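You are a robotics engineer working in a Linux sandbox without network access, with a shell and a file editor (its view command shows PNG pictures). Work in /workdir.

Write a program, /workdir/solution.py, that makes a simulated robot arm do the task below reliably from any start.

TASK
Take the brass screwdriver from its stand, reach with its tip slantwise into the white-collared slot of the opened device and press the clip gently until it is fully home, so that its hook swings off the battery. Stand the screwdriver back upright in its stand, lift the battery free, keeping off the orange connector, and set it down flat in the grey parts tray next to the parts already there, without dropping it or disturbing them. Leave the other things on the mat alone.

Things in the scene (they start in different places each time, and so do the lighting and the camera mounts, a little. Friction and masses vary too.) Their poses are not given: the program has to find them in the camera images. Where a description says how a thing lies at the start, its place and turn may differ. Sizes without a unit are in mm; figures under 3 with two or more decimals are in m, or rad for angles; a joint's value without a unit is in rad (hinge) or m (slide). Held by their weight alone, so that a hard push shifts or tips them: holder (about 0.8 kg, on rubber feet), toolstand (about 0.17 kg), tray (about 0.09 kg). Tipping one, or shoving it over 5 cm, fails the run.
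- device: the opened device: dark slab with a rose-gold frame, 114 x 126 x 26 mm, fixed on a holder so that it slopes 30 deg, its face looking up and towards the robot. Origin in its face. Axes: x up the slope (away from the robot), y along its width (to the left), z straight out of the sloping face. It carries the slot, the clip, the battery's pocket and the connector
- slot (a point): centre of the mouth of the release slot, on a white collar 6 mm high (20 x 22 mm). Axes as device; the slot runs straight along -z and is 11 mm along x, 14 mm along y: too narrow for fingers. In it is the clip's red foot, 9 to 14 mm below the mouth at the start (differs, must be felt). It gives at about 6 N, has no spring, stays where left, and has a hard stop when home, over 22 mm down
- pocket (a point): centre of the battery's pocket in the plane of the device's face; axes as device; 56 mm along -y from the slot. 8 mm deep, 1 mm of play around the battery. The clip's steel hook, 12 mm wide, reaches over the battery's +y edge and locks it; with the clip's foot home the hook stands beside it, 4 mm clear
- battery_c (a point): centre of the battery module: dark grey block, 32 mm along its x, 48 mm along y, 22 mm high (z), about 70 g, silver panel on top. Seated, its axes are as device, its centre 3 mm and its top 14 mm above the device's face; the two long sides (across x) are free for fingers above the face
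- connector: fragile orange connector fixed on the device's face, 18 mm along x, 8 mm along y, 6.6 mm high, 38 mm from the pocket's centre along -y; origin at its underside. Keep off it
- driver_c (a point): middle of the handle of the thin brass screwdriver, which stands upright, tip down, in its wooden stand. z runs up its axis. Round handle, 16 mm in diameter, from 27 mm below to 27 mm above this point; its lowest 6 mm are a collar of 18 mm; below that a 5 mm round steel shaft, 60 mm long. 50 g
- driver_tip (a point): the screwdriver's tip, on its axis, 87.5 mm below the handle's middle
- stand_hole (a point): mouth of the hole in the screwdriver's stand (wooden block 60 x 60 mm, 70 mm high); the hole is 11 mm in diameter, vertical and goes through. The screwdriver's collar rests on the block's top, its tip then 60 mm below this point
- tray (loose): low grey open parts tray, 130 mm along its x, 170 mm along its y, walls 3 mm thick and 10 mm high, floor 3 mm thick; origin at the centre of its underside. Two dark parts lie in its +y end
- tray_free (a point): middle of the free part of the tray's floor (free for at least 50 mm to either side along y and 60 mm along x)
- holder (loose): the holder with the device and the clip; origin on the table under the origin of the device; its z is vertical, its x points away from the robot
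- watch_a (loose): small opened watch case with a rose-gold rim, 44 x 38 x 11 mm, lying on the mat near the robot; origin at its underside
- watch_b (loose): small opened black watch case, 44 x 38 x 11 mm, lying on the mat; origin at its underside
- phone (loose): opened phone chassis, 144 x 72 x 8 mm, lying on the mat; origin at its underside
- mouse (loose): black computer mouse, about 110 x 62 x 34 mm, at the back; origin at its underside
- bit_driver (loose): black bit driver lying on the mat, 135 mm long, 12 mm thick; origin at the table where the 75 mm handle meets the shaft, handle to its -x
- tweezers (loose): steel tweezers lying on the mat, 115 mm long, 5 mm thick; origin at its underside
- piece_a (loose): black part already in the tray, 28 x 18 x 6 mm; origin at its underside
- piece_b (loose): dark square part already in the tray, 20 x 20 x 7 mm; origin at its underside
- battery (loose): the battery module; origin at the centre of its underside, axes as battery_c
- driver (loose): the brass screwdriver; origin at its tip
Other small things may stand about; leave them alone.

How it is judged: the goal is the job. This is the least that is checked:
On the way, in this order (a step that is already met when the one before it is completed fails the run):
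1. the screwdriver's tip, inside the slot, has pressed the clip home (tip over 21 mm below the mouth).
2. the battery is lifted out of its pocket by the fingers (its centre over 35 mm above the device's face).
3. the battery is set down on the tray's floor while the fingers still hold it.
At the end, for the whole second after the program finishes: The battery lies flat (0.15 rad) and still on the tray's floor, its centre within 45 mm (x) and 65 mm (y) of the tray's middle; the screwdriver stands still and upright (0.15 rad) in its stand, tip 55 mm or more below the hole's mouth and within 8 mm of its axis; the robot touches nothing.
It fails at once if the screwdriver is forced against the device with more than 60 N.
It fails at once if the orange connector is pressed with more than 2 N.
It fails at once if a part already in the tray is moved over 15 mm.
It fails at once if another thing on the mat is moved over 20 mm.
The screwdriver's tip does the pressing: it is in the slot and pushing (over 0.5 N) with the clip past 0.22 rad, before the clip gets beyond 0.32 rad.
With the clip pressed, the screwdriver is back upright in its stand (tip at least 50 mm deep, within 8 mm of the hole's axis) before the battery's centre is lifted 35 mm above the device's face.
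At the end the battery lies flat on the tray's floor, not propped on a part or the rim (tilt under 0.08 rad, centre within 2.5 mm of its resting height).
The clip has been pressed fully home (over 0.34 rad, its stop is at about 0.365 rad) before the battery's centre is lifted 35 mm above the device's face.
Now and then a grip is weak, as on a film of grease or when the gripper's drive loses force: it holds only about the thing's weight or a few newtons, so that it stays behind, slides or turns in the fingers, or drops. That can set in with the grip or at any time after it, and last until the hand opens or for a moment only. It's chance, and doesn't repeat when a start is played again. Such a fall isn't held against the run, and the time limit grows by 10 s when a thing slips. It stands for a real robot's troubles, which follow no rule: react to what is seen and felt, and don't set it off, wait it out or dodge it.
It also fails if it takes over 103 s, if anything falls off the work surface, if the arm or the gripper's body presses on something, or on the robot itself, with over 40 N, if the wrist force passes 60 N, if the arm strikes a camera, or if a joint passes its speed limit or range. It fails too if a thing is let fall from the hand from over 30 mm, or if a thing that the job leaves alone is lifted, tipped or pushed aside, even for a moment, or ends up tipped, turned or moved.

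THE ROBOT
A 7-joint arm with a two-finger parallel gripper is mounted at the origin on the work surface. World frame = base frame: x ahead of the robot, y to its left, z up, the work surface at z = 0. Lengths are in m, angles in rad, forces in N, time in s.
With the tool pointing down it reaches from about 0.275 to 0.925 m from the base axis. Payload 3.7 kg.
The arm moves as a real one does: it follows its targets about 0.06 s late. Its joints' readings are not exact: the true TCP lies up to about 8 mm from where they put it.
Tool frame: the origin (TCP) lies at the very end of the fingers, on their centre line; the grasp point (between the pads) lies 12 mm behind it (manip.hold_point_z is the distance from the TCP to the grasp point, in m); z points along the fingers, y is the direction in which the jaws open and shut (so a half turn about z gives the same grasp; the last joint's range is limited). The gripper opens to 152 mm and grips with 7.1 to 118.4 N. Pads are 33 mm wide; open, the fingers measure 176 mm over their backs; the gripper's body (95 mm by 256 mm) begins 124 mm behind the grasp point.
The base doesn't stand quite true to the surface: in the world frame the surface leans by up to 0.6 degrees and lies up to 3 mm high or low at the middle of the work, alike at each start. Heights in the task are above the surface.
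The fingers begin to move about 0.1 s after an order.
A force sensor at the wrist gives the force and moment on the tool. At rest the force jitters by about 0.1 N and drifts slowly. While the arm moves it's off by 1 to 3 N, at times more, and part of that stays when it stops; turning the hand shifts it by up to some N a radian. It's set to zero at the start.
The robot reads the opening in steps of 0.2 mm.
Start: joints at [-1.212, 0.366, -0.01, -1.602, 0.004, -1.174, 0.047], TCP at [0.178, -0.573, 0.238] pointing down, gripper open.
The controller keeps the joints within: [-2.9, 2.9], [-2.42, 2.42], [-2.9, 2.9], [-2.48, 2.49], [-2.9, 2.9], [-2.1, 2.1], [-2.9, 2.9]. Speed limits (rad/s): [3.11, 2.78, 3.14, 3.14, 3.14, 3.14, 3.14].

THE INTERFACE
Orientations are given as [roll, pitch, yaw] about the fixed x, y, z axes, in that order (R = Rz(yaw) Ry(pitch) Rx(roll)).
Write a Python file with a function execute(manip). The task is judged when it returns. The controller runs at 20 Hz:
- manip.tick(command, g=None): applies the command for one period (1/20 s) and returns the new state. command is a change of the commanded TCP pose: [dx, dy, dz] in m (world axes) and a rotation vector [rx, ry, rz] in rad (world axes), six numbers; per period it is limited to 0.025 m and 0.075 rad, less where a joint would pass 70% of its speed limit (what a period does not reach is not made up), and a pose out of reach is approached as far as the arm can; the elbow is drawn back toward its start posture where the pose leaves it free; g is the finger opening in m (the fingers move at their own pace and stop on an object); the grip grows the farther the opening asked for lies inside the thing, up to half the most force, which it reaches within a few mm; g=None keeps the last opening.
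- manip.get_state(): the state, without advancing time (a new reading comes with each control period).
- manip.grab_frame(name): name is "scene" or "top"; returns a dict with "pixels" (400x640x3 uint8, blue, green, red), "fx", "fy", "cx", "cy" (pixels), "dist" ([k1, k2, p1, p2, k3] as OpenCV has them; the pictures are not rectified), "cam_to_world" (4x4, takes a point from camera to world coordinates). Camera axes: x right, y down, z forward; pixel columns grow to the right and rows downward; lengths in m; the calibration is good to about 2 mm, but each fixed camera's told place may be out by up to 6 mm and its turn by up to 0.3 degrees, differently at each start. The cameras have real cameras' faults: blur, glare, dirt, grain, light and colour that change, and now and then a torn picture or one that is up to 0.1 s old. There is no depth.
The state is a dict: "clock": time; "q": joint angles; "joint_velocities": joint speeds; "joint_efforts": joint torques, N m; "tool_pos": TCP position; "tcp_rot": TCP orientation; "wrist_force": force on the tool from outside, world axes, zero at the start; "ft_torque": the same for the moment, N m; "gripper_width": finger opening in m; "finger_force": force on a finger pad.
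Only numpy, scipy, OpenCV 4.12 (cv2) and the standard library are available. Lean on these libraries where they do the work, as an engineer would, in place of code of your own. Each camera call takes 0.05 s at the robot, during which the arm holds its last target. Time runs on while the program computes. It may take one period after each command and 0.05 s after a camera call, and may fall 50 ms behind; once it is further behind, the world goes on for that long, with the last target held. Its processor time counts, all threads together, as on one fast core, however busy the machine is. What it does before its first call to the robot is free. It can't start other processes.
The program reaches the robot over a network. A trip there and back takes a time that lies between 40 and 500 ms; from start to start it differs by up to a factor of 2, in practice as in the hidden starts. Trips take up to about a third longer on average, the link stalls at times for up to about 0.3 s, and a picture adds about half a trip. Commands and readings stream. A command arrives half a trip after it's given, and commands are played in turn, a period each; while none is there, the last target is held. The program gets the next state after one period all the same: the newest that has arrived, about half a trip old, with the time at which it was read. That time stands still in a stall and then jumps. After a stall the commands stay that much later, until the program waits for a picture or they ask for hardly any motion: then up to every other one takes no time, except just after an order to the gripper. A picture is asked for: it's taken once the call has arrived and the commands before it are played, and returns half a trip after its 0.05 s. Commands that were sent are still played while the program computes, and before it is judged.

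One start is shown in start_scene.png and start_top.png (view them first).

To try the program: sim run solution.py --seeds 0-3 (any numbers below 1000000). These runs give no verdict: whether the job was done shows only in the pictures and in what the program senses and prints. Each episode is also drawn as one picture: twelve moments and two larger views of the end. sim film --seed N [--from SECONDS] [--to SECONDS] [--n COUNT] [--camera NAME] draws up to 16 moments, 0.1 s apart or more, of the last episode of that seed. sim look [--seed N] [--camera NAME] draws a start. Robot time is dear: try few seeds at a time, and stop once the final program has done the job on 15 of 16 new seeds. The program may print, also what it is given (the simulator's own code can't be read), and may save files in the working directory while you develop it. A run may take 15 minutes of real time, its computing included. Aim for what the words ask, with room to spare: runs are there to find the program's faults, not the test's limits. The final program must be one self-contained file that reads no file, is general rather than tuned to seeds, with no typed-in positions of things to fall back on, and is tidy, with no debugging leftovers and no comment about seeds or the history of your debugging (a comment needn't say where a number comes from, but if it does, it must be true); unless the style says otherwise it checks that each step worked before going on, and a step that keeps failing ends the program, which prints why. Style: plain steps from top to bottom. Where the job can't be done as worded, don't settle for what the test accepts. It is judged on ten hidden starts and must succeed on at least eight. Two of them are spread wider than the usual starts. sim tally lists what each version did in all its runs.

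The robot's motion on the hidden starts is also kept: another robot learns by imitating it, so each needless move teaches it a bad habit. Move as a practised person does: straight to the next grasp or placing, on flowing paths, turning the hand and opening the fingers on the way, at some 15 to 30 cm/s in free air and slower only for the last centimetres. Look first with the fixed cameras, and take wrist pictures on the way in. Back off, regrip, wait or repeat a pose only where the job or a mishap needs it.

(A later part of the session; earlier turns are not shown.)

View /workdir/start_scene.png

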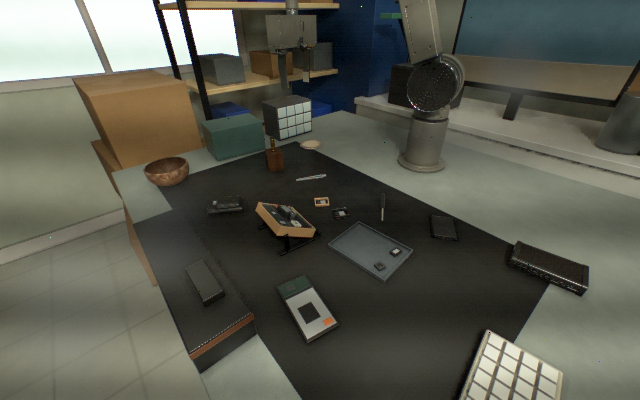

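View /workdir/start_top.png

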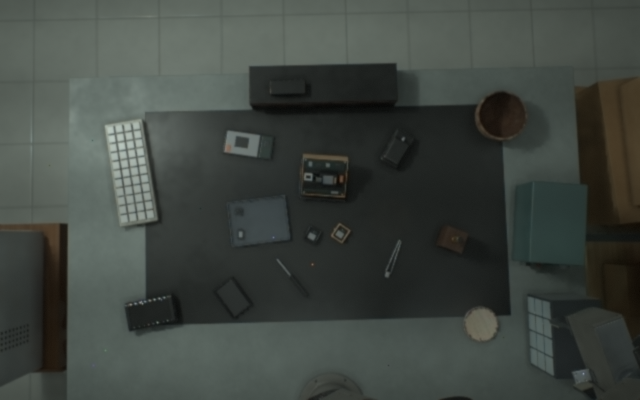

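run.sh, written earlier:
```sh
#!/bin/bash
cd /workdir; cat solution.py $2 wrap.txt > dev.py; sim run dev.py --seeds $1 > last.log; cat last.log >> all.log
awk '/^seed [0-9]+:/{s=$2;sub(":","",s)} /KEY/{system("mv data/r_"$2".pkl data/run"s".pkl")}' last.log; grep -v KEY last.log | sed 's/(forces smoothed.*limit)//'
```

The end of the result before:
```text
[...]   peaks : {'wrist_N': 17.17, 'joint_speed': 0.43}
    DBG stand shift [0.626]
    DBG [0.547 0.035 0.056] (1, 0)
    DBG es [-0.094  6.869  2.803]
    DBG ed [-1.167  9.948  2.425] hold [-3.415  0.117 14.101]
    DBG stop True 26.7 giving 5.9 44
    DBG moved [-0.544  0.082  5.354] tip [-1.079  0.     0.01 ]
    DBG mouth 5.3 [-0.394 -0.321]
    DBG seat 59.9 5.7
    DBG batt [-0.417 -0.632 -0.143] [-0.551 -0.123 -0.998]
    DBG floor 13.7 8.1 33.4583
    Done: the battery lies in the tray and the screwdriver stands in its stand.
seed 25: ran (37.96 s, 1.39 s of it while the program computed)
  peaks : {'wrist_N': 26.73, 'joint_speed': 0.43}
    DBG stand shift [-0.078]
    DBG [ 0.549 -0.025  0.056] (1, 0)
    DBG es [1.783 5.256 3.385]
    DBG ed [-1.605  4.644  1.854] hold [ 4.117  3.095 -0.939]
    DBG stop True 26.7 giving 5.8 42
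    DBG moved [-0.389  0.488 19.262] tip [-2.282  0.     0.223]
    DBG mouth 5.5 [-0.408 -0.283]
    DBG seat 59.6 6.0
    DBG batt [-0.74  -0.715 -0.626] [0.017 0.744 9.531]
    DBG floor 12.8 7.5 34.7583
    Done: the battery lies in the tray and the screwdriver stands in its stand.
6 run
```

```bash
cd /workdir; export OPENBLAS_NUM_THREADS=1; cat > inj.txt <<'E'

_done=set();_floor=[None]
def _once(k):
    if k in FAULTS and k not in _done: _done.add(k);print('INJECT',k);return True
_step=Arm.step
def _s(self,pose,opening=None):
    if opening and opening>.04:_floor[0]=None
    if _floor[0]:
        _floor[0][1]-=1
        if _floor[0][1]==0 or _floor[0][1]<0 and opening: opening=_floor[0][0]
    _step(self,pose,opening)
Arm.step=_s
def _hook(name,f):
    o=getattr(Job,name);setattr(Job,name,lambda self,*a:f(self,o,*a))
def _pc(j,o):
    if _once('stay'):_floor[0]=[.0175,1]
    return o(j)
def _pi(j,o,aim):
    if _once('slot'):aim=j.device.rot[:,0]*.007
    if _once('slide'):
        _floor[0]=[.01592,20];r=o(j,aim);_floor[0]=None;return r
    return o(j,aim)
def _lo(j,o,spin,aim,*a):
    if _once('hole') or _once('hole2'):aim=8
    return o(j,spin,aim,*a)
def _lb(j,o,l):
    if _once('pocket'):_floor[0]=[.034,1]
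    elif _once('drop'):_floor[0]=[.034,32]
    elif _once('low'):_floor[0]=[.034,56]
    return o(j,l)
_hook('press_clip',_pc);_hook('push_into_slot',_pi);_hook('lower_into_hole',_lo);_hook('lay_battery',_lb)
E
t(){ (echo "FAULTS='$2'.split()"; cat inj.txt) > inj_now.txt; ./run.sh $1 inj_now.txt | grep -v printed; }
t 26 "stay hole hole2 pocket"; t 27 "slide drop"; t 28 "slot low"
cat > torn.py <<'E'
import pickle,glob,cv2,numpy as np
n=0
for f in sorted(glob.glob('data/run*.pkl')+glob.glob('data/s*.pkl')):
    d=pickle.load(open(f,'rb'));fr=[(n_,x) for n_ in d[0] for x in d[0][n_]] if '/s' in f else [x[:2] for x in d[1]]
    for cam in('top','scene'):
        G=[x['pixels'].astype('f4').mean(2) for m,x in fr if m==cam];G=[np.diff(cv2.GaussianBlur(g,(0,0),1),axis=1) for g in G]
        for k,g in enumerate(G[1:]):
            n+=1;s=[int(np.argmax(cv2.matchTemplate(g[r:r+25],G[0][r:r+25,30:-30],cv2.TM_CCORR_NORMED)))-30 for r in range(75,375,25)]
            if sum(abs(x)>0 for x in s)>1:print(f,cam,k+1,s)
print(n)
E
python3 torn.py
```

```text
seed 26: stopped at 51.80 s: the force at the wrist passed 60 N (51.8 s, 3.56 s of it while the program computed)
  peaks : {'wrist_N': 60.55, 'joint_speed': 0.34}
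    DBG stand shift [1.323]
    DBG [ 0.574 -0.14   0.055] (1, 0)
    DBG es [-3.53   6.731  2.745]
    INJECT stay
    The screwdriver has slipped from the fingers.
    DBG es [-3.529  8.372  1.198]
    DBG ed [1.646 6.957 4.181] hold [-1.133 -1.88   0.93 ]
    DBG stop True 25.1 giving 6.2 38
    DBG moved [ 0.275 -0.344 13.943] tip [-1.101  0.    -0.456]
    INJECT hole
    DBG mouth 1.9 [-0.137 -0.998]
    The tip has missed the stand's hole; aiming again.
    DBG stand shift [-0.806]
    DBG side [-1.487  3.245  7.688]
    INJECT hole2
    DBG mouth 3.4 [ 0.037 -0.905]
    The tip has missed the stand's hole; aiming again.
    DBG stand shift [-0.054]
    DBG side [-0.119 11.366 33.888]
    DBG mouth 0.3 [-0.101 -0.56 ]
    The tip has missed the stand's hole; aiming again.
    DBG stand shift [-0.202]
    DBG side [-2.829 23.499 38.992]
    DBG mouth -1.1 [ 1.977 -1.203]
    The tip has missed the stand's hole; aiming again.
    DBG stand shift [0.575]
    DBG side [-7.215 35.875 33.104]
seed 26 drawn, picture: /workdir/pics/film_52_26.png
1 run
seed 27: stopped at 62.73 s: the force at the wrist passed 60 N (62.73 s, 4.57 s of it while the program computed)
  peaks : {'wrist_N': 63.74, 'joint_speed': 0.4}
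    DBG stand shift [0.]
    DBG [0.685 0.022 0.055] (1, 0)
    DBG es [0.131 4.76  2.617]
    DBG ed [3.365 6.37  0.615] hold [-1.999 -0.671 21.392]
    INJECT slide
    DBG stop False 32.5 giving 1.3 1
    DBG moved [ -1.33   21.746 -36.721] tip [ 1.996  0.    21.732]
    The tip has not reached the clip's stop.
    The screwdriver has shifted in the fingers; standing it back to grip it again.
    DBG stand shift [0.464]
    DBG side [ -3.676 -10.842   5.528]
    DBG mouth 11.4 [0.032 0.033]
    DBG seat 67.3 35.3
    DBG es [2.785 6.107 2.902]
    DBG ed [3.102 6.251 2.251] hold [ 2.322 -1.367 17.079]
    DBG stop True 26.2 giving 6.0 41
    DBG moved [ 0.98   0.114 -7.919] tip [1.776 0.    0.103]
    DBG mouth 5.5 [-0.245 -0.373]
    DBG seat 60.7 5.5
    DBG batt [-0.719 -0.611  0.216] [-2.944 -0.291 -1.181]
    INJECT drop
    The battery has slipped from the fingers.
    DBG fallen Thing(pos=array([ 0.332, -0.528, -0.001]), rot=array([[ 0.115,  0.993,  0.   ],
           [-0.993,  0.115,  0.   ],
           [ 0.   ,  0.   ,  1.   ]]), bias={'top': array([ 0.   , -0.01 ,  0.004]), 'scene': array([-0.   ,  0.006, -0.011])})
seed 27 drawn, picture: /workdir/pics/film_53_27.png
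1 run
seed 28: ran (59.08 s, 4.16 s of it while the program computed)
  peaks : {'wrist_N': 40.05, 'joint_speed': 0.42}
    DBG stand shift [-0.882]
    DBG [ 0.589 -0.054  0.056] (-1, 0)
    DBG es [-4.652  9.916  4.502]
    DBG ed [ 0.031 10.988  1.118] hold [-0.928  0.759 18.588]
    INJECT slot
    DBG stop True 1.3 giving 7.7 1
    DBG moved [-0.589  2.051 11.342] tip [-1.819  0.     1.977]
    The tip has not reached the clip's stop.
    DBG ed [-0.234 11.669  1.703] hold [-1.328  2.359 28.115]
    DBG stop True 26.6 giving 5.7 40
    DBG moved [-0.352 -0.319  0.6  ] tip [-0.392  0.    -0.322]
    DBG mouth 5.0 [-0.06  -0.481]
    DBG seat 61.2 5.5
    DBG batt [-0.384 -0.584  0.534] [-3.48   0.132 -0.406]
    INJECT low
    The battery has slipped from the fingers.
    DBG fallen Thing(pos=array([ 0.499, -0.269,  0.001]), rot=array([[ 0.989,  0.147,  0.   ],
           [-0.147,  0.989,  0.   ],
           [ 0.   ,  0.   ,  1.   ]]), bias={'top': array([ 0., -0.,  0.]), 'scene': array([-0.,  0., -0.])})
    DBG floor 11.2 9.5 56.0167
    Done: the battery lies in the tray and the screwdriver stands in its stand.
seed 28 drawn, picture: /workdir/pics/film_54_28.png
1 run
197
```

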